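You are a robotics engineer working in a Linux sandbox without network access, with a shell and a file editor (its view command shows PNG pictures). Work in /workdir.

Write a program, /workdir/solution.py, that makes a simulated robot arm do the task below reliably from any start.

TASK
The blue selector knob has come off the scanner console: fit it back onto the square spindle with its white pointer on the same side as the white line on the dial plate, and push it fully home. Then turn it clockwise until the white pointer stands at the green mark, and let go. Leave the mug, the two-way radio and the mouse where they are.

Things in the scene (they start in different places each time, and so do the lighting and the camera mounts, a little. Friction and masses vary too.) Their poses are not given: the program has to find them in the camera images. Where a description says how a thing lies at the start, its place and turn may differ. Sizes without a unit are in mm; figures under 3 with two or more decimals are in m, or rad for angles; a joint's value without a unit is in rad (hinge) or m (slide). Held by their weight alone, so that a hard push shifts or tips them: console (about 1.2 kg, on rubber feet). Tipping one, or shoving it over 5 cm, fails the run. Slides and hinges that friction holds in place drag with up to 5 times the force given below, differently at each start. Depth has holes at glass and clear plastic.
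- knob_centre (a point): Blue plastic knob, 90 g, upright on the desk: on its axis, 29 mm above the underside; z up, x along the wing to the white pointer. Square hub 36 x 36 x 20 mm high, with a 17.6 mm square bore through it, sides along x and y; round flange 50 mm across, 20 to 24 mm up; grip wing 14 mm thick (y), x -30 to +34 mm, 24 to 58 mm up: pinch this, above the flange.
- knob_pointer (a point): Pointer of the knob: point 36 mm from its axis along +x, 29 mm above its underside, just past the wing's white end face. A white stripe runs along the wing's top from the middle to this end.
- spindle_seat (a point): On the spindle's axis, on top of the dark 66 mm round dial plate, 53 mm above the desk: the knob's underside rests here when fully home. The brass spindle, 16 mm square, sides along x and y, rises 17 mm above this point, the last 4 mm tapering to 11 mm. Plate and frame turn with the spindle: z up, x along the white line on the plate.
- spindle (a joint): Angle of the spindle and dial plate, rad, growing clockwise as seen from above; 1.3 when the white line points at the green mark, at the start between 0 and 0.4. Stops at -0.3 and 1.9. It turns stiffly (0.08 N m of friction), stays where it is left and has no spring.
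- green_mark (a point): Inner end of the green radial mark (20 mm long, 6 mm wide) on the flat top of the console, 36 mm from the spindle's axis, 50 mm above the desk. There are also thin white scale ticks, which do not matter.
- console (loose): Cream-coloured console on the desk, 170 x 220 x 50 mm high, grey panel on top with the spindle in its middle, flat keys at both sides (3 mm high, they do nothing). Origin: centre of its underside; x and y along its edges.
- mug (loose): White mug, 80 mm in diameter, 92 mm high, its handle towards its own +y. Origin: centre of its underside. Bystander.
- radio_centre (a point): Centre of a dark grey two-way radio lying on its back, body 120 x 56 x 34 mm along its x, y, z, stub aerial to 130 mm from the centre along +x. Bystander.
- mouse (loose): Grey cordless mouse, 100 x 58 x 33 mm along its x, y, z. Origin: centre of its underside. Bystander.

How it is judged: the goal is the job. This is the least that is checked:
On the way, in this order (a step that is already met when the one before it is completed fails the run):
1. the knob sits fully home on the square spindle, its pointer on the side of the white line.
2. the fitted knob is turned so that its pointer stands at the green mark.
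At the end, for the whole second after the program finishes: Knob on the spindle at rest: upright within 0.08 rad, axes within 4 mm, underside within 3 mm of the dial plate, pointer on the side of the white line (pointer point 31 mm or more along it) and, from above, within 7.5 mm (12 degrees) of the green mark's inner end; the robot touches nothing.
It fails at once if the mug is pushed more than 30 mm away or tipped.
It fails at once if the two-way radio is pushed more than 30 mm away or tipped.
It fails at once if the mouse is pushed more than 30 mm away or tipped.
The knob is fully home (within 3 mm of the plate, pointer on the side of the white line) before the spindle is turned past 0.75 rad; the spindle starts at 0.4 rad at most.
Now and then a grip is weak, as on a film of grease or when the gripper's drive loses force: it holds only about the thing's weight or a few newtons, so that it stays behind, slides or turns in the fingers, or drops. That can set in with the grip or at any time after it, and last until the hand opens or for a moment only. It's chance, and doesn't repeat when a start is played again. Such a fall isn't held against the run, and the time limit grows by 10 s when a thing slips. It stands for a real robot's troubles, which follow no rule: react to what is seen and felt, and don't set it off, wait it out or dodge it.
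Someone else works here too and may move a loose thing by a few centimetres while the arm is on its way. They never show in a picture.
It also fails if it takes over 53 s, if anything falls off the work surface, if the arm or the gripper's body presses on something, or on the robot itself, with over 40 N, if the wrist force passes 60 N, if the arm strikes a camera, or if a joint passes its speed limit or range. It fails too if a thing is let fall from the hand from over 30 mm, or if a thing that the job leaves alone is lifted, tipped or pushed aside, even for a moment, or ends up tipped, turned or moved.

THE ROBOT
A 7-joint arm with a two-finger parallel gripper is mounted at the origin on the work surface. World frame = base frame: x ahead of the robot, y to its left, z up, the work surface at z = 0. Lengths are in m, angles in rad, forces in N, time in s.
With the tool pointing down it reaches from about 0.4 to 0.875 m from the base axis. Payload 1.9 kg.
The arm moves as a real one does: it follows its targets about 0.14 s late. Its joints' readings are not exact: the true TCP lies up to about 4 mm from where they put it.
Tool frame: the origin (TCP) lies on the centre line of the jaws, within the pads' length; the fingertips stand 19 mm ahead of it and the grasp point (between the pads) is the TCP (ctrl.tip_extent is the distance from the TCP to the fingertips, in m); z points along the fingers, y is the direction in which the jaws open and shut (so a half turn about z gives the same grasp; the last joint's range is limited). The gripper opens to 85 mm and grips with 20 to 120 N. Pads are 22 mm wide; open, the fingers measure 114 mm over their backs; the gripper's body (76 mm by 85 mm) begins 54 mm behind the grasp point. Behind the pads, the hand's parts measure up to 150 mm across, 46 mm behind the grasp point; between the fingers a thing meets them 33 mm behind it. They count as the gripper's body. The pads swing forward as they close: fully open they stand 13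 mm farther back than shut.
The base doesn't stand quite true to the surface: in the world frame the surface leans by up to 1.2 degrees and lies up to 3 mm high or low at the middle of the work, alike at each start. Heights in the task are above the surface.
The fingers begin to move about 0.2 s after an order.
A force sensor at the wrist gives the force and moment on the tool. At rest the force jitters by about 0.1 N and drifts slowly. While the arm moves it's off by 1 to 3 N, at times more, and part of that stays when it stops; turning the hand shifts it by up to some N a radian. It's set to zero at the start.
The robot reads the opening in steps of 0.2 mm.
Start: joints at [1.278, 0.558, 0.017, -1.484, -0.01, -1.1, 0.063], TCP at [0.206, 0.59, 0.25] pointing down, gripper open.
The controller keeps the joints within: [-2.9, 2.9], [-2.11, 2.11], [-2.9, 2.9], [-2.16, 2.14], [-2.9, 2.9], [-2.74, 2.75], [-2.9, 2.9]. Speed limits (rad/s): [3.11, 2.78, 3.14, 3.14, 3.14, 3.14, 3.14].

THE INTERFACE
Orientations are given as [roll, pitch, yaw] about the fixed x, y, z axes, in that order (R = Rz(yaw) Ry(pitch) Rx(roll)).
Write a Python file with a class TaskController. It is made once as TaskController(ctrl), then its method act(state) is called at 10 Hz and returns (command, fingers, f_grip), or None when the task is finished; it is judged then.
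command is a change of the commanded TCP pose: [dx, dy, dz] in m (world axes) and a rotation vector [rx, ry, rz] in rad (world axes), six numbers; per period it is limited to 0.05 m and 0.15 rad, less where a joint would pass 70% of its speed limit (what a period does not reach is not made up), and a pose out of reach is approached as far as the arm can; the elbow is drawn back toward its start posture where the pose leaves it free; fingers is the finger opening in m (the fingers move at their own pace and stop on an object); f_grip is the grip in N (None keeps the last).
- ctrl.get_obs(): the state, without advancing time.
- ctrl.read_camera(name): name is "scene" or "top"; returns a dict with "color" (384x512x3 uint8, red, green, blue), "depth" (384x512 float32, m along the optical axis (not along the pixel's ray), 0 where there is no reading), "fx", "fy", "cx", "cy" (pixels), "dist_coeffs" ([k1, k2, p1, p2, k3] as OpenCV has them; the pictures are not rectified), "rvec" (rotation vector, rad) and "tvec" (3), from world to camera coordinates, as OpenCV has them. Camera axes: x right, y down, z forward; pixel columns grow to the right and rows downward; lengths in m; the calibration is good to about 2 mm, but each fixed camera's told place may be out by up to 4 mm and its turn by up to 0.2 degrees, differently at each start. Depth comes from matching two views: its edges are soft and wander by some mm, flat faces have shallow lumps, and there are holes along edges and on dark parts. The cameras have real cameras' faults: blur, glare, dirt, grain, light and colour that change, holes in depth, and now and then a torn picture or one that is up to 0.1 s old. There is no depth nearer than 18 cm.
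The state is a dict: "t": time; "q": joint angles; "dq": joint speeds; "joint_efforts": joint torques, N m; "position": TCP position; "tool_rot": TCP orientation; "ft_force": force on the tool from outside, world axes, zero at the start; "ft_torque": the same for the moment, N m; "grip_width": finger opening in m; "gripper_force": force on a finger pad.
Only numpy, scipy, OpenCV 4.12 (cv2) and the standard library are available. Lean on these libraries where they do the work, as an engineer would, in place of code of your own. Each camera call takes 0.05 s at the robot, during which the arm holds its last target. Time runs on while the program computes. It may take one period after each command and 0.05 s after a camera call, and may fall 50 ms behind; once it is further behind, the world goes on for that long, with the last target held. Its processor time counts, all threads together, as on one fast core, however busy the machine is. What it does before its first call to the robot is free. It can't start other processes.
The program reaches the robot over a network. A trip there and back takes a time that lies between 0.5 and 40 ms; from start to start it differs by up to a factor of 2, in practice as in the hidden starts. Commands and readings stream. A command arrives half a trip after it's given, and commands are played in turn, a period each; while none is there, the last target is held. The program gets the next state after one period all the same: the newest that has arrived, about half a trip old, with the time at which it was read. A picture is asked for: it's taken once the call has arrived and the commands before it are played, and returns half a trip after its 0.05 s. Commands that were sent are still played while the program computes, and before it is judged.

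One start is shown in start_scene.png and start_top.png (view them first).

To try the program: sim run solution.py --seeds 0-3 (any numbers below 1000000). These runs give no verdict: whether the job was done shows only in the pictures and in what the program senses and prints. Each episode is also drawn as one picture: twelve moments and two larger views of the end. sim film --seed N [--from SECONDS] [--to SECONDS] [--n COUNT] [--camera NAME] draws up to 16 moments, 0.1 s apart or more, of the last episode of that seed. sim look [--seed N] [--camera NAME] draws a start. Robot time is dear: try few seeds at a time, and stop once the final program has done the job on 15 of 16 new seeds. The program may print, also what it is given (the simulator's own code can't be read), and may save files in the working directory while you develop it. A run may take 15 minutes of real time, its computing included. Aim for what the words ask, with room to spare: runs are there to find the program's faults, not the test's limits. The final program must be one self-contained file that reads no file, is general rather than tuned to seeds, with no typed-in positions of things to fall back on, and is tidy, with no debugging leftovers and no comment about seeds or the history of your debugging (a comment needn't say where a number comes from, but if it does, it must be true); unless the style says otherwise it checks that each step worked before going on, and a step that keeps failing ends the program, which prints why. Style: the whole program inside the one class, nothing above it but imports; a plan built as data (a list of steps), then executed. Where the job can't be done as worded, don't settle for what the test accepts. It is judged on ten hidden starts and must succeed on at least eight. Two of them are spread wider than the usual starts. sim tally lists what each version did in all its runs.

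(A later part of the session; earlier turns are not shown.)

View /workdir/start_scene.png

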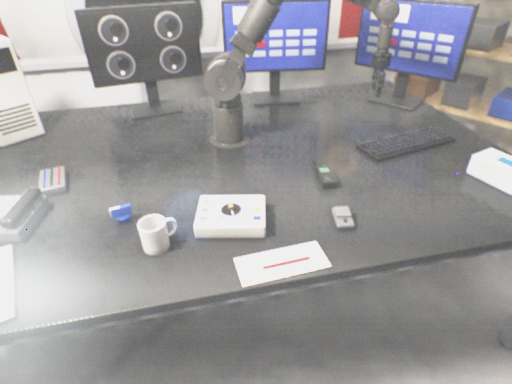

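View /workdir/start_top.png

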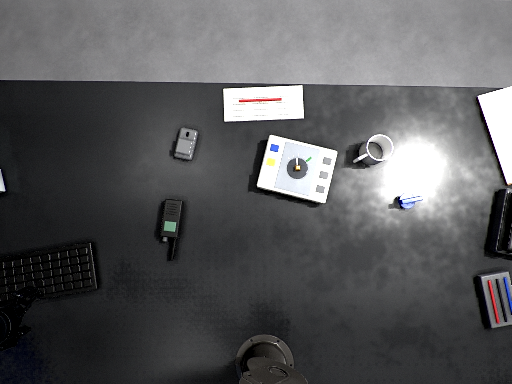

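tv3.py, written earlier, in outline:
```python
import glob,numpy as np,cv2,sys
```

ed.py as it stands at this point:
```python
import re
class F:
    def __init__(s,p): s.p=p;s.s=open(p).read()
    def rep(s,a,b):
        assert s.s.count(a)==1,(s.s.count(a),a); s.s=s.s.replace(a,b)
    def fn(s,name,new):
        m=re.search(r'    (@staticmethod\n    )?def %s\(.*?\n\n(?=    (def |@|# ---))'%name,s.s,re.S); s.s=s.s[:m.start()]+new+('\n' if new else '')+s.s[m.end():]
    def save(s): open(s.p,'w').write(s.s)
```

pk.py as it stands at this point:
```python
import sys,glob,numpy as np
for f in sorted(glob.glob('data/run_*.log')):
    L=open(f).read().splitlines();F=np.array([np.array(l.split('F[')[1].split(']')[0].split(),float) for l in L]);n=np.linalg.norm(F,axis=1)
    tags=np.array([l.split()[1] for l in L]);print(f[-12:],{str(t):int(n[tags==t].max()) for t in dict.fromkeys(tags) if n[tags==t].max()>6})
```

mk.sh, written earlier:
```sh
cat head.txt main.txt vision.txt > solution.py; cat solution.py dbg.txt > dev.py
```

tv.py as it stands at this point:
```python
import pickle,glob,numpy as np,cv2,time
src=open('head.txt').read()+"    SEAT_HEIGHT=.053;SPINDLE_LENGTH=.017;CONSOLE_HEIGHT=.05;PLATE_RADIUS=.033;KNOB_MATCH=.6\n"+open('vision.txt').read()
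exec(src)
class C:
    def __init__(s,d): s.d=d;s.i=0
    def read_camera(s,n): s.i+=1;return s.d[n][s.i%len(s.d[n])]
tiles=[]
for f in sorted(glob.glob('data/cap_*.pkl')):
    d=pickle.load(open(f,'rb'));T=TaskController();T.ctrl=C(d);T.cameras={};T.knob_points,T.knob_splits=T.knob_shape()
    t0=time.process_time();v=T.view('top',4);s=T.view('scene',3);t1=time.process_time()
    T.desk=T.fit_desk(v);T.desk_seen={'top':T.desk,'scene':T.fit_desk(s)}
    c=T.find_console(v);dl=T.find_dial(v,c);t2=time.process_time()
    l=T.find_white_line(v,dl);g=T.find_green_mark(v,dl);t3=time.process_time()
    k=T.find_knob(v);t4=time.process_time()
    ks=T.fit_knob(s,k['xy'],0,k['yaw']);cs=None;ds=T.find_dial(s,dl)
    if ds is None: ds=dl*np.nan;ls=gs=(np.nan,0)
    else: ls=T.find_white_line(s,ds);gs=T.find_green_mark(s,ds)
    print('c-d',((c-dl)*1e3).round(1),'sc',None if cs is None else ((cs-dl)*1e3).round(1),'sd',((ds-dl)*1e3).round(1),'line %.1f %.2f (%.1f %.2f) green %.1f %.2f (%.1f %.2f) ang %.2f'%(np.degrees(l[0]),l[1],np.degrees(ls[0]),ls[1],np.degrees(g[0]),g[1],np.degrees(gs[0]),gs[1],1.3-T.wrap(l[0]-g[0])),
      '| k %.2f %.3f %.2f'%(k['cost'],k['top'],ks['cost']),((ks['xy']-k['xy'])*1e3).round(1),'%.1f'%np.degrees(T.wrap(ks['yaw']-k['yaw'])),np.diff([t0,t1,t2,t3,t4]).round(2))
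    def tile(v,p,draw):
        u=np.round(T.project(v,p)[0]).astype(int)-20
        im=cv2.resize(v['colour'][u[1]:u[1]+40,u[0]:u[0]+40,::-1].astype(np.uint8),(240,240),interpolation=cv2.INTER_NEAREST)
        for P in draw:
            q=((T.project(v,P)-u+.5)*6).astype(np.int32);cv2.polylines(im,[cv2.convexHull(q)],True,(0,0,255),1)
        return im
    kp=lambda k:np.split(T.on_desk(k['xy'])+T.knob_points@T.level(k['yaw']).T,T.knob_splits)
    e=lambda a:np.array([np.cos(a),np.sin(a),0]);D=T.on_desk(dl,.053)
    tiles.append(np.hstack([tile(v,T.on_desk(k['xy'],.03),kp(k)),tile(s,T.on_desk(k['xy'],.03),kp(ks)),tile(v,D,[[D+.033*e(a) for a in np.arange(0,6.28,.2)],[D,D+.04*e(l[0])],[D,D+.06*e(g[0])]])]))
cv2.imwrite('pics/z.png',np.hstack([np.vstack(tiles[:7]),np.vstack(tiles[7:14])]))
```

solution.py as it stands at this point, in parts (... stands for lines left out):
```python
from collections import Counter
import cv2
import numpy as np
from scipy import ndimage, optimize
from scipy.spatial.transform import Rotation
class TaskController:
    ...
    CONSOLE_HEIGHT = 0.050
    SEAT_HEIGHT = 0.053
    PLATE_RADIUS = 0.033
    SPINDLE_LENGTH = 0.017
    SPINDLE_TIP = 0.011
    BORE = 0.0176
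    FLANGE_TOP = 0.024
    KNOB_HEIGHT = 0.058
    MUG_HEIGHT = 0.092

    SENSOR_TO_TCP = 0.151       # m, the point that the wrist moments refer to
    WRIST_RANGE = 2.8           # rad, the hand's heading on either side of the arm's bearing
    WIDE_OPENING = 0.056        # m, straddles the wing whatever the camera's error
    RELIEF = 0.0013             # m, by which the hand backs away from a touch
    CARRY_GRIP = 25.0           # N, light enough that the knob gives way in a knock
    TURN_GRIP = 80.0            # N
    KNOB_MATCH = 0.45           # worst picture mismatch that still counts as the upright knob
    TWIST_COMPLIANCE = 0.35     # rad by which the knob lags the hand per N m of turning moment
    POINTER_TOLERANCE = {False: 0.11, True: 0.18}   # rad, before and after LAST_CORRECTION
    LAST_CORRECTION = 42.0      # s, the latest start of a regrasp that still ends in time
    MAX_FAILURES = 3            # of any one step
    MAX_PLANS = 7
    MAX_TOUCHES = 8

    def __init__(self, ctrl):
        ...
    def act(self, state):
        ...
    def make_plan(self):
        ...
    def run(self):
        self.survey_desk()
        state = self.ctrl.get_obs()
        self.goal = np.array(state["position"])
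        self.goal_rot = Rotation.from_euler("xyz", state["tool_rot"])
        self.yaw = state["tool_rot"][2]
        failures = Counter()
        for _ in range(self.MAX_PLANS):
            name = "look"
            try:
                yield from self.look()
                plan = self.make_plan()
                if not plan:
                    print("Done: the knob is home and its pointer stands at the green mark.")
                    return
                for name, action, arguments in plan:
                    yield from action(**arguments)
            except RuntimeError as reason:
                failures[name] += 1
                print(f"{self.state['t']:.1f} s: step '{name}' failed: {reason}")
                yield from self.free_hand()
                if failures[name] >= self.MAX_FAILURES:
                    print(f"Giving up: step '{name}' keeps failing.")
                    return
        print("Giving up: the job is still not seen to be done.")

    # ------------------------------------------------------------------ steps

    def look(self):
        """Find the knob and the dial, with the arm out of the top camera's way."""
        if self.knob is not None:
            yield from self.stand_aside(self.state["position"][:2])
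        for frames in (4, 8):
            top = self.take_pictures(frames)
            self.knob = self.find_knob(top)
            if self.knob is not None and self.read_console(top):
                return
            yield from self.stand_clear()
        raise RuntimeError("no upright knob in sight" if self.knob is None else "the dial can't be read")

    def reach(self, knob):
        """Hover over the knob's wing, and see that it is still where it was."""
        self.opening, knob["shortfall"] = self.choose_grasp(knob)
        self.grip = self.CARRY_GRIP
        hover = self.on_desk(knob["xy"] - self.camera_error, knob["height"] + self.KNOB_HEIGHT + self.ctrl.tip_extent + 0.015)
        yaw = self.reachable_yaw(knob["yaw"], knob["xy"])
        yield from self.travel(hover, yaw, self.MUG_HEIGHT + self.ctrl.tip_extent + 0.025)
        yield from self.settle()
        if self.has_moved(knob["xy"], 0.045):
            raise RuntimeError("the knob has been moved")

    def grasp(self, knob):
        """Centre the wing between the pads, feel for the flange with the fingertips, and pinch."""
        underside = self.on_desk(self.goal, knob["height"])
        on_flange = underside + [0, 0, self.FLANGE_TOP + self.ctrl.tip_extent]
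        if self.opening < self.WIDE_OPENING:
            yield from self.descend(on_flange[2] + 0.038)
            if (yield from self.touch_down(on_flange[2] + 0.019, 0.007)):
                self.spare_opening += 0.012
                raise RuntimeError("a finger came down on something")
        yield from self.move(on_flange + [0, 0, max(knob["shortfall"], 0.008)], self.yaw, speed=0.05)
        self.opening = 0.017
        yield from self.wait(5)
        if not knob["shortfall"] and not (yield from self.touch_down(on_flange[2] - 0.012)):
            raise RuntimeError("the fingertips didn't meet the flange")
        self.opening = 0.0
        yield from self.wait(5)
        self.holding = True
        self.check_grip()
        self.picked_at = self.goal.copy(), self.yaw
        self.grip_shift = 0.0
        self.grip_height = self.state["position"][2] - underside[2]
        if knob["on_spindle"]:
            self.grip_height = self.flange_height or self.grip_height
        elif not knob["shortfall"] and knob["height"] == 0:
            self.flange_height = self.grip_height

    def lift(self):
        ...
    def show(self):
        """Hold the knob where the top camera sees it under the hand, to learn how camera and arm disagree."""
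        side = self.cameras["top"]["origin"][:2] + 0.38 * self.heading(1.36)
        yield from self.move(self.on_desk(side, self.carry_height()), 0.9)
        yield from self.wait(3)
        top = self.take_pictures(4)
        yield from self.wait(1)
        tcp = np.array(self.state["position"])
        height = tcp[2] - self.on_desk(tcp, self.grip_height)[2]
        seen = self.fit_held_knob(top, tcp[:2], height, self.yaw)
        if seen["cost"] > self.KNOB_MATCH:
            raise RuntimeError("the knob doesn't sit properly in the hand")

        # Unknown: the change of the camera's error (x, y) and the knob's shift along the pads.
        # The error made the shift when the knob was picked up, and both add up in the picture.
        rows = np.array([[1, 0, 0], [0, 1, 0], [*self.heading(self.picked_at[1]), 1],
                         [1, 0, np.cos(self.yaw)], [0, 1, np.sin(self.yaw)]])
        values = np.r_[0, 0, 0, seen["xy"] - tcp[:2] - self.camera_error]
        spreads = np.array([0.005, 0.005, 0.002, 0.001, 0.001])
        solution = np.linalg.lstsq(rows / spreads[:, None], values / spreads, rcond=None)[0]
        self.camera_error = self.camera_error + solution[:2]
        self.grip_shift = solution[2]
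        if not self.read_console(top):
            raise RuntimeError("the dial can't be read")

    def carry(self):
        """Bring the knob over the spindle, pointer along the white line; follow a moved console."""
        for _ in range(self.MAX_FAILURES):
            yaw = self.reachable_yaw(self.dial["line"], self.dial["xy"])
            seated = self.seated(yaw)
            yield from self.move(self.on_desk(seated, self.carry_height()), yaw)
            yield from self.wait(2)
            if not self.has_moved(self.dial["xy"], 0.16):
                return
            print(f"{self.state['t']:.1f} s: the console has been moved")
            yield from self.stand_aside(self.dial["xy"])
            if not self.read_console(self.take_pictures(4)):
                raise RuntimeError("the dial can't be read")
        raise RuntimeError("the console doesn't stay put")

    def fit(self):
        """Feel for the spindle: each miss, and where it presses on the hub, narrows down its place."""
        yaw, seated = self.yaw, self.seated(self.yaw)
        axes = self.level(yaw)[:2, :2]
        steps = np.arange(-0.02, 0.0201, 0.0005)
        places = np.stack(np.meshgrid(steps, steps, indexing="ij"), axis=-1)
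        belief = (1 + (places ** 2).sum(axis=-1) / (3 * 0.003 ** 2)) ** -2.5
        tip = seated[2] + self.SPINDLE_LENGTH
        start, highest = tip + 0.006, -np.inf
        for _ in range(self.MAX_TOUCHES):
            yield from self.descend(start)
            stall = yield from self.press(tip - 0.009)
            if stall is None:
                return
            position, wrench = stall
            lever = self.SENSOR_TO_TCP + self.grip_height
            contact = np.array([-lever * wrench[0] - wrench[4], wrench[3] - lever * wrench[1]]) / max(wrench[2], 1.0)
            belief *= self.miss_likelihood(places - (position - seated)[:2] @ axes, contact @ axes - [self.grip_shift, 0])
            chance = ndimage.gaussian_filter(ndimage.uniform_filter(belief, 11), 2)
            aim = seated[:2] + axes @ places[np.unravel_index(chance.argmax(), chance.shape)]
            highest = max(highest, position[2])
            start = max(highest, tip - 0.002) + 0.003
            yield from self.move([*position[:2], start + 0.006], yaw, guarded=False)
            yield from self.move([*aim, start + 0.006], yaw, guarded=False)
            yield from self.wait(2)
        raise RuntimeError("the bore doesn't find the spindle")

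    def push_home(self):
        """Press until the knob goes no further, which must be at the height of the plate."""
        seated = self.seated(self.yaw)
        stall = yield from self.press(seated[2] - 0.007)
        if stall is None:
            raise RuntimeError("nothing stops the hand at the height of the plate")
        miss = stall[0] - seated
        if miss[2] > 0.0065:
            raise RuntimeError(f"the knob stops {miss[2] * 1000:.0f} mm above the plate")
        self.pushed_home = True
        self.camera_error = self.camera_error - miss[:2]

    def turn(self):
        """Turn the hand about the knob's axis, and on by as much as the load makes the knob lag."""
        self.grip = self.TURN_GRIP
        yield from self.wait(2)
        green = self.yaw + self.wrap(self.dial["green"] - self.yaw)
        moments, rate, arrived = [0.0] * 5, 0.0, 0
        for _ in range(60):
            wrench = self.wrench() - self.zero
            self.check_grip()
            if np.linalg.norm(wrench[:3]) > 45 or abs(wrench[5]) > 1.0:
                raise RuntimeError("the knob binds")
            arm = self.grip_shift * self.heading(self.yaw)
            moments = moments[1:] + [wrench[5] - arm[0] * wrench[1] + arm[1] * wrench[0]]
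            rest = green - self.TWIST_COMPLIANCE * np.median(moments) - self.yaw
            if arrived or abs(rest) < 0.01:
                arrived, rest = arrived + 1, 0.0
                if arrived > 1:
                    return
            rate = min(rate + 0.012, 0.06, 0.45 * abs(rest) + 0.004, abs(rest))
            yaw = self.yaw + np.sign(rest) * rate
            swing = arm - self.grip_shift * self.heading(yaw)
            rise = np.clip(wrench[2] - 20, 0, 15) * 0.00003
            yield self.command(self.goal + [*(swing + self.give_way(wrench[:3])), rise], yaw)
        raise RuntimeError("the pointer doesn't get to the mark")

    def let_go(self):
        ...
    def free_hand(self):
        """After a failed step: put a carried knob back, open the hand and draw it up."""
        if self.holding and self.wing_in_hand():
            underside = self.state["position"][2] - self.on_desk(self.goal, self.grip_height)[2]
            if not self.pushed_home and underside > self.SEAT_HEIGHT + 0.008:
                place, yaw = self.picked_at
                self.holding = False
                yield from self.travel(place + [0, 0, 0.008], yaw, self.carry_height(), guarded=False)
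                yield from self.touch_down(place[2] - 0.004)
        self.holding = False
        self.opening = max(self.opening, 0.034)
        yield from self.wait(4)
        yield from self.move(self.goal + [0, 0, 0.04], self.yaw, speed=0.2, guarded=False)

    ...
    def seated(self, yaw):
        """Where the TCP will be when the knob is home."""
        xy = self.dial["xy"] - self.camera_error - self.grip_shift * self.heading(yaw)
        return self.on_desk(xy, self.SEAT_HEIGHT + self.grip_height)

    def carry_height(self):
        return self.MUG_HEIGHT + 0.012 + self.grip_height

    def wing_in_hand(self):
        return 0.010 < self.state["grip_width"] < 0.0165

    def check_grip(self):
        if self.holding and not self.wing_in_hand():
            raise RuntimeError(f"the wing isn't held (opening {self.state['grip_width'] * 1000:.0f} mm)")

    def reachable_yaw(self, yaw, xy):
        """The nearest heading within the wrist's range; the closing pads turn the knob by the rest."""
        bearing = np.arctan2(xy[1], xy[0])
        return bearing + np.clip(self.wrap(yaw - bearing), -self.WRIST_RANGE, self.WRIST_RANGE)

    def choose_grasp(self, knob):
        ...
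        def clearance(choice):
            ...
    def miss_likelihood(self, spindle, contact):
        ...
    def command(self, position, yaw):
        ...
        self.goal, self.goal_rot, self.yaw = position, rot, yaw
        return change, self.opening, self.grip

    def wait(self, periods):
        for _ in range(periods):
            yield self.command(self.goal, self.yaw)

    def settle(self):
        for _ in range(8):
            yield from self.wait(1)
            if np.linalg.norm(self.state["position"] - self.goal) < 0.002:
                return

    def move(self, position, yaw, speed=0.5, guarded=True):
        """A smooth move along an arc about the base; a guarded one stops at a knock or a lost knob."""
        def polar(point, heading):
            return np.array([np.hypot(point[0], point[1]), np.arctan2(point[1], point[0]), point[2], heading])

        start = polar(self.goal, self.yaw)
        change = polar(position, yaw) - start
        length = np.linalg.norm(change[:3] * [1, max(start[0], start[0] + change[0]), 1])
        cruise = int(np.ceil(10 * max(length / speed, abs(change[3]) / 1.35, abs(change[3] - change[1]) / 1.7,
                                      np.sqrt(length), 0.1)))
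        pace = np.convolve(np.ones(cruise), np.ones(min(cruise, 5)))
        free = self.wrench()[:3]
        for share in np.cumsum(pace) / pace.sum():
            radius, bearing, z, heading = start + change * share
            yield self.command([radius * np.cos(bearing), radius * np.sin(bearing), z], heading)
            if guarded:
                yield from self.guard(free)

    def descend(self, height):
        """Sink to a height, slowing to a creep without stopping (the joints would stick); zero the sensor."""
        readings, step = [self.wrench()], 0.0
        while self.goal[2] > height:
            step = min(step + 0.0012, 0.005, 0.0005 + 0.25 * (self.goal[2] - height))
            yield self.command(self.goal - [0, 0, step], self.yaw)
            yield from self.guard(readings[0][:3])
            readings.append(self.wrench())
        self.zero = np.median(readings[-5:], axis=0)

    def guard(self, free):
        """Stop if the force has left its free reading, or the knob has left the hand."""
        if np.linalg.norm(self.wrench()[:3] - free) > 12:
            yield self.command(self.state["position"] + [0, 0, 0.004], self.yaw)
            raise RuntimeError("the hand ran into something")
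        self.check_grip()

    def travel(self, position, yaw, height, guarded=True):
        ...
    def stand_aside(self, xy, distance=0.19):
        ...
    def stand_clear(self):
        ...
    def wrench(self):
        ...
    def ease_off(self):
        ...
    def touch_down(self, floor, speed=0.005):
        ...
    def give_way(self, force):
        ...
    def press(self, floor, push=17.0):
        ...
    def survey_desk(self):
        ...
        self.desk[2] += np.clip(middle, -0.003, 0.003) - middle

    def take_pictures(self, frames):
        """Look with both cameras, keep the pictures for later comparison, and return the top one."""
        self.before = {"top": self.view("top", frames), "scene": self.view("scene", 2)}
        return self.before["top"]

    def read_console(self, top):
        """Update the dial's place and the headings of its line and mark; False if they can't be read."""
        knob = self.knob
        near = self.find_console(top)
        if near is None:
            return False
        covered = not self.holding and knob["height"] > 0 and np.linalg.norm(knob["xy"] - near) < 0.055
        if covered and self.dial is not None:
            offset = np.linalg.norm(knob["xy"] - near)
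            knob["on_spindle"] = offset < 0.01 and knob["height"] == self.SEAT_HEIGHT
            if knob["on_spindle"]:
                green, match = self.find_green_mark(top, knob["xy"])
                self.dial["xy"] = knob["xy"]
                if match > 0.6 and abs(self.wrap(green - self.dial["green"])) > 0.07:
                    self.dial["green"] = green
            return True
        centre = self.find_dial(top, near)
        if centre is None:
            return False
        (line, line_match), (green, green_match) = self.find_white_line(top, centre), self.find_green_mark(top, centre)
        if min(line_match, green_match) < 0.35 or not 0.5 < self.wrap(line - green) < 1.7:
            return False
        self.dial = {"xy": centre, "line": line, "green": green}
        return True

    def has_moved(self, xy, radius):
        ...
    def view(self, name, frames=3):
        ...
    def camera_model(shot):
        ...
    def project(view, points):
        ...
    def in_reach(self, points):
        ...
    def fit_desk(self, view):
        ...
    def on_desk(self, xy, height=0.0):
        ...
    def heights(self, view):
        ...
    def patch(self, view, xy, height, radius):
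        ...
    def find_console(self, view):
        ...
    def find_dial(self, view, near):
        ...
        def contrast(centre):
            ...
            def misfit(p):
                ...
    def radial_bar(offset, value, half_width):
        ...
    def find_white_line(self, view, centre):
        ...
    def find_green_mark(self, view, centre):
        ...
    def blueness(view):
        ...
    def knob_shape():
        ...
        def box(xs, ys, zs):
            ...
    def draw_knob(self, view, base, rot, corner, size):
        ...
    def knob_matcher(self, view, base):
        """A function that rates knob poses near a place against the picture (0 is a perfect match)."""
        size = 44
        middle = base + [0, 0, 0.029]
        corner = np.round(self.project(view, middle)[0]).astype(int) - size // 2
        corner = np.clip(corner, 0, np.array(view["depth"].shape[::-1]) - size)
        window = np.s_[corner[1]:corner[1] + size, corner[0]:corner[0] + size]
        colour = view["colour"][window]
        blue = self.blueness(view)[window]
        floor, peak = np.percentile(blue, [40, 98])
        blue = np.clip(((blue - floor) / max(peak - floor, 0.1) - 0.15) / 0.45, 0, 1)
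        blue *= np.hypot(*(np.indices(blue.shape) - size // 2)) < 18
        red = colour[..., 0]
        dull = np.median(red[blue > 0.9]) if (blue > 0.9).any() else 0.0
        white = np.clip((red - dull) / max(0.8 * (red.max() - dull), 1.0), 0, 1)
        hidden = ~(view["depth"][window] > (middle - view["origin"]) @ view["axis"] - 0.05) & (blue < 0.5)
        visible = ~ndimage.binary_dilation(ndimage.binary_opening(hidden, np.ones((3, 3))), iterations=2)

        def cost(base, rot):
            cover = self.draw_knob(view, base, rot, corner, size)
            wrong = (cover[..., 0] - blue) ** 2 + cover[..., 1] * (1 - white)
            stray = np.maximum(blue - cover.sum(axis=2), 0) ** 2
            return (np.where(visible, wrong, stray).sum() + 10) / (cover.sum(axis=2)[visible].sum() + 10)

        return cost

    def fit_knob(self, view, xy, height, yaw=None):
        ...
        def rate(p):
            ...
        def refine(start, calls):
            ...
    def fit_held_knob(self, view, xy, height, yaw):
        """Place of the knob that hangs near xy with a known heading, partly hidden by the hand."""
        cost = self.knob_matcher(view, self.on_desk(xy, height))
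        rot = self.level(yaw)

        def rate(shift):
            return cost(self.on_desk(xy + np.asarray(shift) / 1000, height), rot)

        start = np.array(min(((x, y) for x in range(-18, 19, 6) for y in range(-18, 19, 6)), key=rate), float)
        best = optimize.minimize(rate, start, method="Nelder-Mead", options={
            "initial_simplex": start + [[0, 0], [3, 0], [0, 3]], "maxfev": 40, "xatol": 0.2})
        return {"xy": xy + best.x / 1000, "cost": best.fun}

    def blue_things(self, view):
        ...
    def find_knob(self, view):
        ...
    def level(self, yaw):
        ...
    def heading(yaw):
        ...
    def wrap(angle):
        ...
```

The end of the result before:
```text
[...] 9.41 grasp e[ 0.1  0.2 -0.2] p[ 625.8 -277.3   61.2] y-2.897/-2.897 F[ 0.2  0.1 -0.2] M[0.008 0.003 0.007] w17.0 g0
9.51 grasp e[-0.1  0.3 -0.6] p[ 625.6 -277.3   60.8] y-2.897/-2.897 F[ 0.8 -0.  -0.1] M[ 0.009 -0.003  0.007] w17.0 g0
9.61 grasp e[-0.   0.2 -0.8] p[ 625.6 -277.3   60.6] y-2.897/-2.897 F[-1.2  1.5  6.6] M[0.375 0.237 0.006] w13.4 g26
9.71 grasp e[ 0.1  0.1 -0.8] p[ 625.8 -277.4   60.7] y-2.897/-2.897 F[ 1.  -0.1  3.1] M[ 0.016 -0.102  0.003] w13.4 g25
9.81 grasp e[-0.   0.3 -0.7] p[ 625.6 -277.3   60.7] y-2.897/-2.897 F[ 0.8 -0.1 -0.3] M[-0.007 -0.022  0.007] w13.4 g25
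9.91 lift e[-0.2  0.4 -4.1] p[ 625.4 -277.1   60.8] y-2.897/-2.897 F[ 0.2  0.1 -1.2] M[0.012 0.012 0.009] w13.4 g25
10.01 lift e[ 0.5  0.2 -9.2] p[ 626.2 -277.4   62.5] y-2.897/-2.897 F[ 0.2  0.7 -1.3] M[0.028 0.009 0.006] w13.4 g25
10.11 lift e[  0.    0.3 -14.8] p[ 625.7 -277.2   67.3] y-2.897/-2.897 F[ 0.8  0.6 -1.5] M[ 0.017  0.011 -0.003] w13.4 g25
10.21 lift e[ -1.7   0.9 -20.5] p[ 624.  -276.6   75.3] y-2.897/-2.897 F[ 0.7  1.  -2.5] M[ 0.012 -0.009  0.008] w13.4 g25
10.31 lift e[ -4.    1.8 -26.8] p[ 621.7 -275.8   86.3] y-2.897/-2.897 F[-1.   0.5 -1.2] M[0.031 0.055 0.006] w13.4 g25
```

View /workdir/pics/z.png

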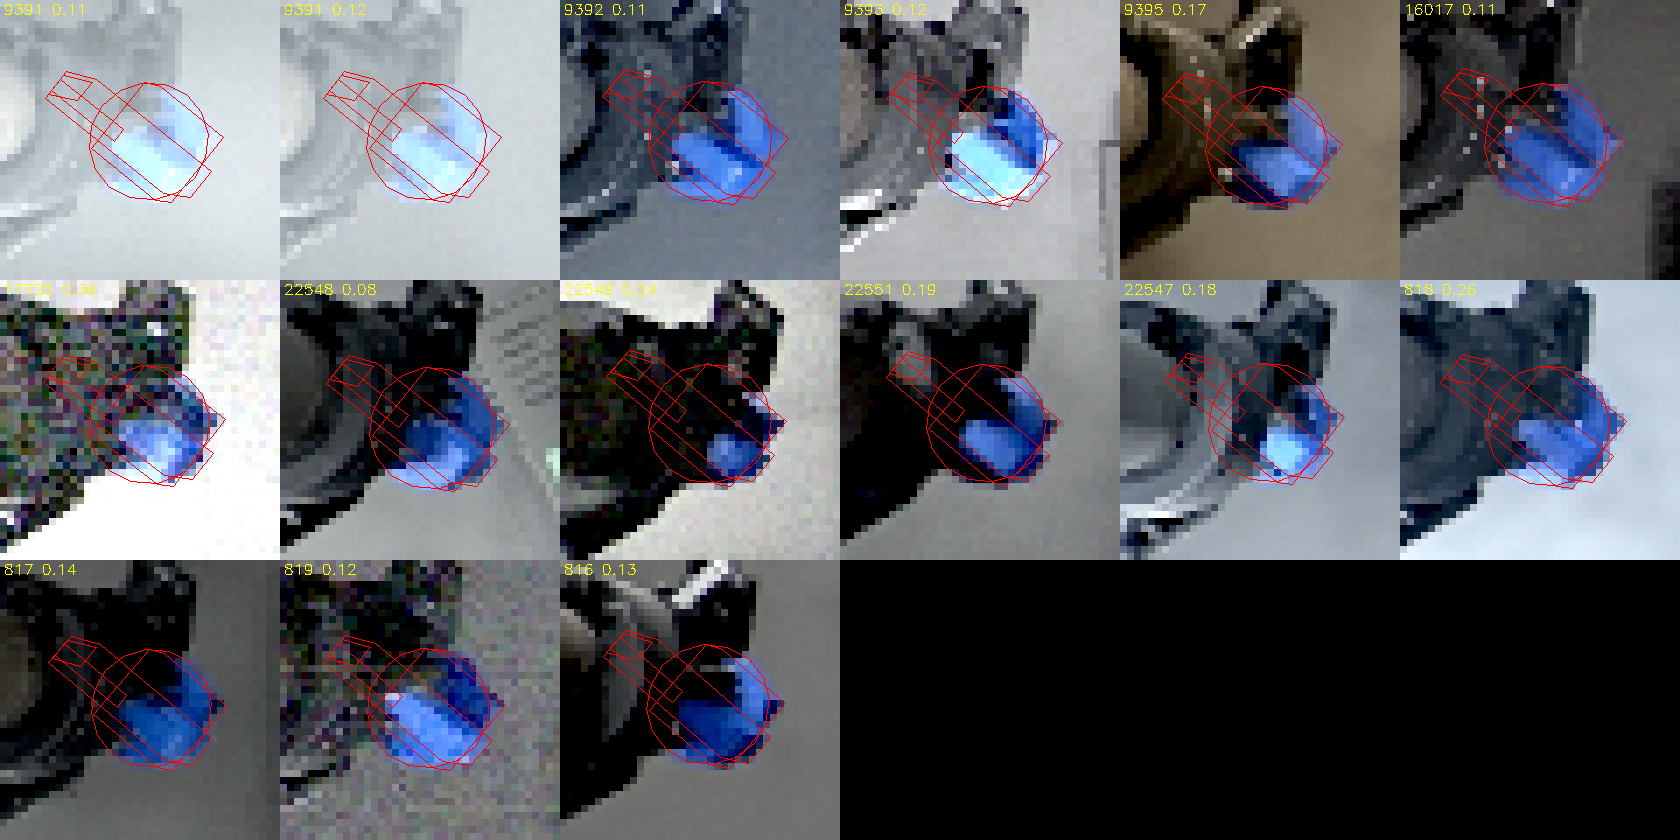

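```bash
cd /workdir; cat > tv5.py <<'E'
from tv3 import *
for f in sorted(glob.glob('data/run_*show_top.npz')+glob.glob('old/run_*show_top.npz')):
    pre=f.rsplit('_',3)[0];n=int(f.split('_')[3])
    lk=[g for g in sorted(glob.glob(pre+'_*look_top.npz')) if int(g.split('_')[3])<n][-1];m=int(lk.split('_')[3])
    T=TaskController(None);v,d=load(T,f);p=d['pos'];y=float(d['yaw']);k=T.fit_held_knob(v,p[:2],.1045,y);desk=T.desk
    v0,_=load(T,lk);T.desk=desk;k0=T.find_knob(v0)
    s0,_=load(T,pre+'_%02d_look_scene.npz'%(m+1));s1,_=load(T,pre+'_%02d_show_scene.npz'%(n+1));T.desk=desk
    a=T.fit_held_knob(s0,k0['xy'],0,k0['yaw']);b=T.fit_held_knob(s1,k['xy']+a['xy']-k0['xy'],.1045,y)
    dv=lambda s,q,r,h:(T.project(s,T.on_desk(q,h))-T.project(s,T.on_desk(r,h)))[0]
    A=dv(s0,a['xy'],k0['xy'],.03);B=dv(s1,b['xy'],k['xy'],.13)
    print(f.split('_')[2],A.round(1),B.round(1),'diff px',(B-A).round(1),'cost %.2f %.2f'%(a['cost'],b['cost']))
E
python3 tv5.py
cat dev.py - > slip.py <<'E'
Dbg=TaskController
class TaskController(Dbg):
    CARRY_GRIP=20.
    def choose_grasp(s,k): return .056,.016
    def make_plan(s):
        return [] if s.picked_at else super().make_plan()[:2]+[('t',s.test,{})]
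    def test(s):
        o=[]
        for i in range(14):
            yield s.command(s.goal-[0,0,.0006],s.yaw);o.append((round(s.state['position'][2]*1e3,1),round(s.wrench()[2])))
            if s.wrench()[2]>42: break
        print([(float(a),b) for a,b in o]);s.opening=.04;yield s.ease_off();yield from s.wait(4);s.commands=iter([])
        yield None
E
mv data/run_* old; sim run slip.py --seeds 4,7 | grep -v drawn
```

```text
9391 [-1.4  0.1] [-0.8  0.9] diff px [0.6 0.8] cost 0.07 0.15
9391 [-1.1  0.2] [-0.4  0.9] diff px [0.7 0.8] cost 0.07 0.16
9392 [0.3 0.7] [0.1 1.2] diff px [-0.2  0.5] cost 0.09 0.23
9393 [ 0.9 -0.5] [ 1.5 -0.2] diff px [0.6 0.3] cost 0.17 0.23
9395 [-0.  -0.9] [0.8 0.2] diff px [0.8 1. ] cost 0.13 0.15
16017 [0.6 0.4] [-0.   0.8] diff px [-0.6  0.4] cost 0.11 0.22
17725 [ 0.3 -1.5] [-0.6 -2.2] diff px [-1.  -0.7] cost 0.09 0.27
22548 [-0.7 -2.6] [-0.2 -3.1] diff px [ 0.5 -0.6] cost 0.12 0.37
22549 [ 1.2 -0.9] [-0.1 -1.4] diff px [-1.3 -0.5] cost 0.09 0.21
22551 [-0.1 -0.4] [ 0. -1.] diff px [ 0.1 -0.6] cost 0.13 0.22
22547 [-1.4  0.2] [-0.6 -0.1] diff px [ 0.8 -0.3] cost 0.10 0.29
818 [-0.4 -1.1] [-1.2 -0.3] diff px [-0.8  0.8] cost 0.12 0.26
817 [-0.3 -0.3] [ 0.3 -0.6] diff px [ 0.6 -0.2] cost 0.36 0.20
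819 [-0.  -0.5] [ 0.5 -0.1] diff px [0.5 0.4] cost 0.15 0.25
816 [ 1.3 -0.5] [1.5 0. ] diff px [0.2 0.5] cost 0.08 0.20
seed 4: ran (9.16 s)
  peaks (forces smoothed over 0.04 s; joint_speed as a share of its limit): {'wrist_N': 49.95, 'joint_speed': 0.22}
  printed:
    data/run_1799222448604_25157
    0.0 look knob [ 491.2 -185.2] yaw -2.0 cost 0.09 top 48 | dial [556.    6.5] line 9.5 green 308.0
    4.0 reach open 0.056 short 0.016 relyaw 0.33
    6.4 grasp gh 57.9
    [(62.9, -1), (63.1, -1), (62.8, -1), (62.5, -1), (62.2, -1), (62.1, 7), (62.0, 20), (62.0, 33), (61.9, 45)]
seed 7: ran (7.57 s)
  peaks (forces smoothed over 0.04 s; joint_speed as a share of its limit): {'wrist_N': 46.27, 'joint_speed': 0.3}
  printed:
    data/run_1799222448574_25156
    0.0 look knob [525.8 379.1] yaw 87.5 cost 0.09 top 47 | dial [601.5  45.7] line 21.5 green 314.0
    2.7 reach open 0.056 short 0.016 relyaw 0.90
    5.2 grasp gh 58.8
    [(57.1, 2), (57.0, 15), (57.0, 21), (56.9, 29), (56.9, 36), (56.8, 44)]
2 run
```

```bash
cd /workdir; python3 - <<'E'
from ed import F
m=F('main.txt')
m.rep('''25.0           # N, light enough that the knob gives way in a knock''','''25.0           # N''')
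m.rep('''    KNOB_MATCH = 0.45           # worst picture mismatch that still counts as the upright knob
''','''    KNOB_MATCH = 0.5            # worst picture mismatch that still counts as the upright knob
    CLEAR_MARK = 0.7            # picture match of the line and the mark that needs no second look
    FAINT_MARK = 0.35           # and the least that is of any use
''')
m.fn('look','''    def look(self):
        """Find the knob and the dial, with the arm out of the top camera's way."""
        again = self.knob is not None
        if again:
            yield from self.stand_aside(self.state["position"][:2])
        for frames, needed in ((4, self.CLEAR_MARK), (10, self.FAINT_MARK)):
            top = self.take_pictures(frames)
            self.knob = self.find_knob(top)
            quality = self.read_console(top) if self.knob else 0.0
            if quality >= needed:
                self.knob.update(seen_again=again, scene_error=self.scene_error(self.knob))
                return
            if not quality:
                yield from self.stand_clear()
        raise RuntimeError("the dial can't be read" if self.knob else "no upright knob in sight")
''')
m.rep('''        if self.has_moved(knob["xy"], 0.045):
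            raise RuntimeError("the knob has been moved")
''','''        views = self.glance()
        moved, in_sight = self.compare(views, knob["xy"], 0.045)
        if moved or self.compare(views, knob["xy"], 0.15)[0]:
            raise RuntimeError("the knob or a neighbour has been moved")
        if not (in_sight or knob["seen_again"]):
            raise RuntimeError("the knob can't be seen under the hand")
''')
m.rep('''        if not self.read_console(top):
            raise RuntimeError("the dial can't be read")
''','''        self.check_sag(self.before["scene"])
        self.refresh_console(top)
''')
m.rep('''        self.camera_error = self.camera_error + solution[:2]
        self.grip_shift = solution[2]
        self.check_sag(self.before["scene"])
''','''        self.check_sag(self.before["scene"], seen["xy"])
        self.camera_error = self.camera_error + solution[:2]
        self.grip_shift = solution[2]
''')
m.rep('''            raise RuntimeError("the knob doesn't sit properly in the hand")
''','''            raise RuntimeError("the knob doesn't sit properly in the hand")
        self.check_sag(self.before["scene"], seen["xy"])
''')
m.rep('''        self.check_sag(self.before["scene"], seen["xy"])
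        self.camera_error = self.camera_error +''','''        self.camera_error = self.camera_error +''')
m.rep('''            if not self.has_moved(self.dial["xy"], 0.16):
                return
''','''            views = self.glance()
            self.check_sag(views["scene"], self.dial["xy"])
            if not self.compare(views, self.dial["xy"], 0.16)[0]:
                return
''')
m.rep('''            if not self.read_console(self.take_pictures(4)):
                raise RuntimeError("the dial can't be read")
''','''            self.refresh_console(self.take_pictures(4))
''')
m.rep('''            if stall is None:
                return
            position, wrench = stall
''','''            if stall is None or stall[0][2] < tip - 0.006:
                return
            position, wrench = stall
''')
m.rep('''        stall = yield from self.press(seated[2] - 0.007)
''','''        stall = yield from self.press(seated[2] - 0.007)
        if stall is not None and stall[0][2] > seated[2] + 0.004:
            # Jammed, or slid down in the fingers: slacken them and let their tips push on the flange.
            self.holding, self.opening = False, self.SLACK_OPENING
            yield from self.wait(4)
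            stall = yield from self.press(seated[2] - 0.007)
            yield from self.pinch()
''')
m.rep('''        self.opening = 0.0
        yield from self.wait(5)
        self.holding = True
        self.check_grip()
''','''        yield from self.pinch()
''')
m.rep('self.opening = 0.017','self.opening = self.SLACK_OPENING')
m.rep('''    RELIEF =''','''    SLACK_OPENING = 0.017       # m, centres the wing without holding it
    RELIEF =''')
m.rep('''    def wing_in_hand(self):''','''    def pinch(self):
        self.opening = 0.0
        yield from self.wait(5)
        self.holding = True
        self.check_grip()

    def wing_in_hand(self):''')
m.rep('''    def reachable_yaw(''','''    def check_sag(self, scene, xy):
        """See from the side that the knob, held over xy, hasn't slid down in the fingers."""
        if self.knob["scene_error"] is None:
            return
        height = self.goal[2] - self.on_desk(xy, self.grip_height)[2]
        shift = self.picture_shift(scene, xy, height, self.yaw, self.knob["scene_error"])
        if shift is not None and shift[1] - self.knob["scene_error"][1] > self.SAG_PIXELS:
            raise RuntimeError("the knob has slid down in the fingers")

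    def reachable_yaw(''')
m.rep('''    TWIST_COMPLIANCE''','''    SAG_PIXELS = 2.2            # in the scene picture, about 8 mm
    TWIST_COMPLIANCE''')
m.rep('''                yield from self.travel(place + [0, 0, 0.008], yaw''','''                yield from self.travel(place + [0, 0, 0.028], yaw''')
m.rep('''touch_down(place[2] - 0.004)''','''touch_down(place[2] - 0.005, 0.006)''')
m.fn('settle','''    def settle(self):
        """Wait for the hand to arrive; if a joint limit has cut the move short, make up for it."""
        for _ in range(8):
            yield from self.wait(1)
            if np.linalg.norm(self.state["position"] - self.goal) < 0.002:
                return
        position, yaw = self.goal, self.yaw
        if np.linalg.norm(self.state["position"] - position) > 0.005:
            self.take_over(self.state)
            yield from self.move(position, yaw, speed=0.1)
            yield from self.wait(4)

    def take_over(self, state):
        """Count further commands from the hand's present pose."""
        self.goal = np.array(state["position"])
        self.goal_rot = Rotation.from_euler("xyz", state["tool_rot"])
        bearing = np.arctan2(self.goal[1], self.goal[0])
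        self.yaw = bearing + self.wrap(state["tool_rot"][2] - bearing)
''')
m.rep('''        state = self.ctrl.get_obs()
        self.goal = np.array(state["position"])
        self.goal_rot = Rotation.from_euler("xyz", state["tool_rot"])
        self.yaw = state["tool_rot"][2]
''','''        self.take_over(self.ctrl.get_obs())
''')
m.rep('yield from self.guard(readings[0][:3])','yield from self.guard(readings[0][:3], 7)')
m.rep('yield from self.guard(free)','yield from self.guard(free, 12)')
m.rep('def guard(self, free):','def guard(self, free, limit):')
m.rep('- free) > 12:','- free) > limit:')
i=m.s.index('    def read_console(')
m.s=m.s[:i]+'''    def glance(self):
        return {name: self.view(name, 2) for name in self.before}

    def compare(self, views, xy, radius):
        """Whether bare desk now shows where something stood near xy, and whether enough of it is in sight."""
        moved, seen = False, 0.0
        for name, before in self.before.items():
            stood = np.abs(self.heights(before) - 0.046) < 0.016
            stood &= np.linalg.norm(before["points"][..., :2] - xy.astype(np.float32), axis=-1) < radius
            height = self.heights(views[name])
            bare = ndimage.binary_opening(stood & (height < 0.012), np.ones((2, 2)))
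            moved |= bare.sum() > 10 + 0.01 * stood.sum()
            seen += np.sum(stood & (np.abs(height - 0.046) < 0.025)) / (stood.sum() + 10)
        return moved, seen > 0.4

    def read_console(self, top):
        """Update the dial's place and the headings of its line and mark; returns how well they are known."""
        near = self.find_console(top)
        if near is None:
            return 0.0
        knob, old = self.knob, self.dial
        offset = np.linalg.norm(knob["xy"] - near)
        if old and not self.holding and knob["height"] > 0 and offset < 0.055:
            # The knob covers the plate.
            knob["on_spindle"] = offset < 0.01 and knob["height"] == self.SEAT_HEIGHT
            if knob["on_spindle"]:
                old["xy"] = knob["xy"]
                green, match = self.find_green_mark(top, knob["xy"])
                if match > self.CLEAR_MARK and abs(self.wrap(green - old["green"])) > 0.09:
                    old["green"] = green
            return 1.0
        new = self.read_dial(top, near)
        quality = new["quality"] if new else 0.0
        if old and np.linalg.norm(old["xy"] - near) < 0.008 and quality < min(old["quality"], self.CLEAR_MARK):
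            return old["quality"]
        self.dial = new or old
        return quality

    def read_dial(self, top, near):
        centre = self.find_dial(top, near)
        if centre is None:
            return None
        line, line_match = self.find_white_line(top, centre)
        green, green_match = self.find_green_mark(top, centre)
        if not 0.5 < self.wrap(line - green) < 1.7:
            return None
        return {"xy": centre, "line": line, "green": green, "quality": min(line_match, green_match)}

    def refresh_console(self, top):
        if self.read_console(top) < self.FAINT_MARK and self.read_console(self.take_pictures(10)) < self.FAINT_MARK:
            raise RuntimeError("the dial can't be read")

    def scene_error(self, knob):
        """By how many pixels the scene camera disagrees with the top one about the standing knob."""
        return self.picture_shift(self.before["scene"], knob["xy"], knob["height"], knob["yaw"])

    def picture_shift(self, view, xy, height, yaw):
        """Pixels from where the knob should show to where it does, or None if it isn't plain to see."""
        seen = self.fit_knob_place(view, xy, height, yaw)
        if seen["cost"] > 0.35:
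            return None
        expected, found = self.project(view, [self.on_desk(place, height + 0.03) for place in (xy, seen["xy"])])
        return found - expected

'''
m.rep('self.yaw, self.knob["scene_error"])','self.yaw)')
m.s=m.s.replace('fit_held_knob','fit_knob_place')
m.save()
v=F('vision.txt')
v.rep('fit_held_knob','fit_knob_place')
v.rep('"""Place of the knob that hangs near xy with a known heading, partly hidden by the hand."""','"""Place of the knob near xy when its heading is known; the hand may hide part of it."""')
v.rep('''        blue *= np.hypot(*(np.indices(blue.shape) - size // 2)) < 18
''','''        blue *= np.hypot(*(np.indices(blue.shape) - size // 2)) < 18
        blue *= ndimage.binary_dilation(cv2.medianBlur(blue.astype(np.float32), 3) > 0.4, iterations=2)
''')
v.save()
d=F('dbg.txt')
d.s=d.s.replace('fit_held_knob','fit_knob_place').replace("print('   held',","print('   place',v['name'],")
d.rep("    def view(","    def picture_shift(s,*a):\n        r=super().picture_shift(*a);print('     px',None if r is None else r.round(1));return r\n    def view(")
d.s=d.s.replace("print('   place',v['name'],","v['name']=='top' and print('   held',")
d.rep("print('     px',None if r is None else r.round(1));return r","s.px.append(None if r is None else float(r[1].round(1)));return r")
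d.rep("s.n=0","s.n=0;s.px=[]")
d.rep("                    if x:","                    if n=='carry': x='px %s'%s.px\n                    if x:")
d.save()
E
sed -i 's/fit_held_knob/fit_knob_place/g' tv4.py tv5.py; sh mk.sh; python3 tv.py | cut -d'|' -f2 | cut -c1-14 | tr '\n' ' '; mv data/run_* old; sim run dev.py --seeds 11,100-106 | grep -v drawn; python3 pk.py
```

```text
 k 0.11 0.050   k 0.09 0.050   k 0.10 0.049   k 0.13 0.043   k 0.09 0.049   k 0.14 0.047   k 0.10 0.048   k 0.09 0.053   k 0.35 0.049   k 0.12 0.046   k 0.12 0.047   k 0.16 0.054   k 0.10 0.044   k 0.12 0.048  seed 11: ran (48.71 s, 0.06 s of it while the program computed)
  peaks (forces smoothed over 0.04 s; joint_speed as a share of its limit): {'wrist_N': 51.67, 'joint_speed': 0.48}
  printed:
    data/run_1799222532937_26591
    0.0 look knob [473.5 356.2] yaw -167.3 cost 0.10 top 51 | dial [466.8  -7.9] line 18.0 green 306.0
    4.4 reach open 0.056 short 0.000 relyaw 2.72
    9.3 grasp gh 41.9
       held [-4.7 -0.5] cost 0.10 h 0.1043
    13.5 show e [-3.   1.5] g -2.6
    15.1 carry px [0.1, 0.8, 0.5]
    22.2 push_home off [ 1.4  1.3 -0.8] dyaw 0.0
    23.2 s: step 'turn the knob to the green mark' failed: the wing isn't held (opening 17 mm)
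    25.5 look knob [467.4  -8.5] yaw 8.7 cost 0.13 top 98 | dial [467.4  -8.5] line 18.0 green 306.5
    27.2 reach open 0.056 short 0.000 relyaw 0.17
    32.1 grasp gh 41.9
    32.2 push_home off [ 0.3  0.4 -0.8] dyaw -9.3
    36.9 look knob [466.   -8.4] yaw -65.3 cost 0.24 top 94 | dial [466.   -8.4] line 18.0 green 306.5
    38.4 reach open 0.056 short 0.000 relyaw -1.12
    43.2 grasp gh 41.9
    43.7 push_home off [-0.7 -1.6 -0.8] dyaw -82.9
    46.9 look knob [466.3  -7.8] yaw -56.2 cost 0.16 top 100 | dial [466.3  -7.8] line 18.0 green 306.5
    Done: the knob is home and its pointer stands at the green mark.
seed 100: ran (28.67 s, 0.06 s of it while the program computed)
  peaks (forces smoothed over 0.04 s; joint_speed as a share of its limit): {'wrist_N': 22.56, 'joint_speed': 0.36}
  printed:
    data/run_1799222532967_26593
    0.0 look knob [483.3 303.3] yaw -112.0 cost 0.13 top 48 | dial [644.8 -93.2] line 0.0 green 307.0
    4.4 reach open 0.056 short 0.000 relyaw -2.51
    9.3 grasp gh 42.8
       held [-1.3 -7.3] cost 0.09 h 0.1041
    13.8 show e [ 1.  -4.2] g -3.8
    15.5 carry px [-0.4, None, None]
    22.4 push_home off [ 0.3  0.6 -0.5] dyaw 0.0
    26.8 look knob [644.8 -93.6] yaw -54.0 cost 0.11 top 99 | dial [644.8 -93.6] line 0.0 green 307.0
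    Done: the knob is home and its pointer stands at the green mark.
seed 101: ran (29.03 s, 0.07 s of it while the program computed)
  peaks (forces smoothed over 0.04 s; joint_speed as a share of its limit): {'wrist_N': 19.57, 'joint_speed': 0.27}
  printed:
    data/run_1799222532942_26596
    0.0 look knob [ 456.4 -188.1] yaw -171.3 cost 0.09 top 50 | dial [5.651e+02 5.000e-01] line 33.0 green 325.5
    5.1 reach open 0.056 short 0.000 relyaw -2.60
    9.3 grasp gh 45.8
       held [4.9 2. ] cost 0.14 h 0.1041
    14.5 show e [ 2.9 -0.3] g 3.0
    16.0 carry px [0.0, 0.1, 0.8]
    22.6 push_home off [-0.9  0.4  2.1] dyaw 0.0
    27.3 look knob [5.67e+02 3.00e-01] yaw -32.9 cost 0.10 top 101 | dial [5.67e+02 3.00e-01] line 32.5 green 325.5
    Done: the knob is home and its pointer stands at the green mark.
seed 102: ran (34.73 s, 0.05 s of it while the program computed)
  peaks (forces smoothed over 0.04 s; joint_speed as a share of its limit): {'wrist_N': 35.49, 'joint_speed': 0.24}; upsets: ['knob was moved 26 mm at 3.3 s']
  printed:
    data/run_1799222533044_26595
    0.0 look knob [ 376.  -334.5] yaw 48.4 cost 0.11 top 48 | dial [574.9 128.4] line 13.5 green 316.0
    4.5 s: step 'reach over the knob' failed: the knob or a neighbour has been moved
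    7.0 look knob [ 351.3 -327.1] yaw 48.8 cost 0.12 top 50 | dial [574.9 128.4] line 14.0 green 316.0
    9.1 reach open 0.056 short 0.000 relyaw 1.60
    13.6 grasp gh 43.8
       held [ 3.3 -3. ] cost 0.11 h 0.1041
    17.8 show e [ 3.4 -2.7] g -0.3
    19.0 carry px [-1.1, -1.3, -1.3, None]
       miss 22.7 at [ 1.1 -0.2 15.1] cop [ -9.5 -12.3]
    28.4 push_home off [-1.5 -4.  -1.3] dyaw 0.0
    32.9 look knob [572.2 128.9] yaw -45.9 cost 0.11 top 104 | dial [572.2 128.9] line 13.5 green 316.0
    Done: the knob is home and its pointer stands at the green mark.
seed 103: ran (34.28 s, 0.11 s of it while the program computed)
  peaks (forces smoothed over 0.04 s; joint_speed as a share of its limit): {'wrist_N': 41.49, 'joint_speed': 0.23}; upsets: ['knob was moved 18 mm at 3.9 s']
  printed:
    data/run_1799222564562_32691
    0.0 look knob [ 404.9 -415. ] yaw -162.4 cost 0.09 top 50 | dial [457.5   2.9] line 31.0 green 335.5
    5.1 s: step 'reach over the knob' failed: the knob or a neighbour has been moved
    7.6 look knob [ 404.5 -433.1] yaw -162.7 cost 0.10 top 51 | dial [457.9   3.2] line 31.0 green 335.0
    9.8 reach open 0.056 short 0.000 relyaw -2.02
    13.8 grasp gh 46.3
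       held [ 5.3 13.8] cost 0.16 h 0.1041
    19.0 show e [2.  9.2] g 5.4
    20.6 carry px [-0.2, -0.2, -0.3, None]
    28.0 push_home off [ 0.6  1.3 -0.3] dyaw 0.0
    32.4 look knob [459.7   2. ] yaw -23.1 cost 0.13 top 99 | dial [459.7   2. ] line 31.5 green 335.5
    Done: the knob is home and its pointer stands at the green mark.
seed 104: ran (28.25 s, 0.05 s of it while the program computed)
  peaks (forces smoothed over 0.04 s; joint_speed as a share of its limit): {'wrist_N': 38.45, 'joint_speed': 0.45}
  printed:
    data/run_1799222566479_423
    0.0 look knob [512.4 382.1] yaw 135.8 cost 0.12 top 52 | dial [564.8  72.3] line 15.0 green 310.0
    3.0 reach open 0.056 short 0.000 relyaw 1.73
    7.0 grasp gh 46.1
       held [-4.7  1.2] cost 0.08 h 0.1034
    10.4 show e [-2.1  4.2] g -4.0
    11.8 carry px [0.7, 1.2, 1.0]
       miss 16.1 at [-0.1  1.1 12.1] cop [-8.7 10.1]
    21.8 push_home off [-3.   4.5 -0.5] dyaw 0.0
    26.4 look knob [562.4  72.1] yaw -50.7 cost 0.10 top 100 | dial [562.4  72.1] line 15.0 green 310.0
    Done: the knob is home and its pointer stands at the green mark.
seed 105: stopped at 53.00 s: out of time (53.0 s, 0.11 s of it while the program computed)
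  peaks (forces smoothed over 0.04 s; joint_speed as a share of its limit): {'wrist_N': 20.43, 'joint_speed': 0.21}; upsets: ['knob was moved 29 mm at 2.6 s']
  printed:
    data/run_1799222574662_2508
    0.0 look knob [440.6 316.5] yaw 62.5 cost 0.08 top 50 | dial [569.7 108. ] line 27.0 green 323.0
    3.6 s: step 'reach over the knob' failed: the knob or a neighbour has been moved
    6.2 look knob [462.9 335.8] yaw 61.7 cost 0.08 top 48 | dial [569.7 108. ] line 27.0 green 323.0
    9.2 reach open 0.056 short 0.000 relyaw 0.45
    14.0 grasp gh 41.7
       held [ 1.6 -1.5] cost 0.12 h 0.1047
    16.5 show e [ 1.6 -1.3] g -0.1
    17.8 carry px [-1.8, -1.8, -1.6, -1.9]
       miss 21.2 at [ 0.5 -0.2 16.3] cop [-13.4  -2.6]
       miss 23.2 at [-3.8 -0.8 17.1] cop [-5.9 -8. ]
       miss 25.5 at [-3.6 -5.6 17. ] cop [-7.2  3.9]
       miss 27.6 at [-8.3 -4.2 17.2] cop [-3.1 -6. ]
       miss 29.9 at [-7.  -8.1 17.2] cop [-2.6  5. ]
       miss 32.0 at [-12.2  -5.3  17.2] cop [-4. -0.]
       miss 34.3 at [-7.5 -0.1 17.2] cop [-9.2 -3.1]
       miss 36.4 at [-13.8  -2.9  17.2] cop [-2.4  4.8]
    36.8 s: step 'fit the knob on the spindle' failed: the bore doesn't find the spindle
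    46.5 look knob [465.9 334.2] yaw 61.8 cost 0.08 top 48 | dial [569.7 108. ] line 27.0 green 323.0
    49.5 reach open 0.056 short 0.000 relyaw 0.46
seed 106: ran (27.82 s, 0.05 s of it while the program computed)
  peaks (forces smoothed over 0.04 s; joint_speed as a share of its limit): {'wrist_N': 38.29, 'joint_speed': 0.44}
  printed:
    data/run_1799222599605_7707
    0.0 look knob [505.  280.8] yaw 114.3 cost 0.09 top 49 | dial [541.9 -83. ] line 14.5 green 321.5
    3.0 reach open 0.056 short 0.000 relyaw 1.49
    8.0 grasp gh 41.2
       held [3.6 3.8] cost 0.26 h 0.1043
    11.2 show e [3.7 3.5] g -0.2
    12.9 carry px [-0.7, -0.6, 0.4]
       miss 16.2 at [-0.  -0.  16.5] cop [-1.5 11.5]
    21.6 push_home off [ 0.3  5.1 -0.1] dyaw 0.0
    26.0 look knob [541.  -85.6] yaw -40.0 cost 0.11 top 99 | dial [541.  -85.6] line 14.5 green 321.5
    Done: the knob is home and its pointer stands at the green mark.
8 run
37_26591.log {'grasp': 25, 'fit': 11, 'push_home': 42, 'turn': 51, 'free_hand': 29, 'let_go': 26}
42_26596.log {'grasp': 13, 'fit': 11, 'push_home': 19, 'turn': 17, 'let_go': 11}
67_26593.log {'grasp': 9, 'push_home': 17, 'turn': 21, 'let_go': 21}
44_26595.log {'grasp': 27, 'lift': 26, 'fit': 27, 'push_home': 18, 'turn': 23, 'let_go': 31}
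62_32691.log {'grasp': 41, 'lift': 35, 'fit': 13, 'push_home': 25, 'turn': 25}
6479_423.log {'grasp': 8, 'fit': 14, 'push_home': 18, 'turn': 24, 'let_go': 41}
662_2508.log {'free_hand': 16, 'grasp': 20, 'lift': 20, 'fit': 19}
605_7707.log {'grasp': 10, 'fit': 16, 'push_home': 21, 'turn': 27, 'let_go': 35}
```

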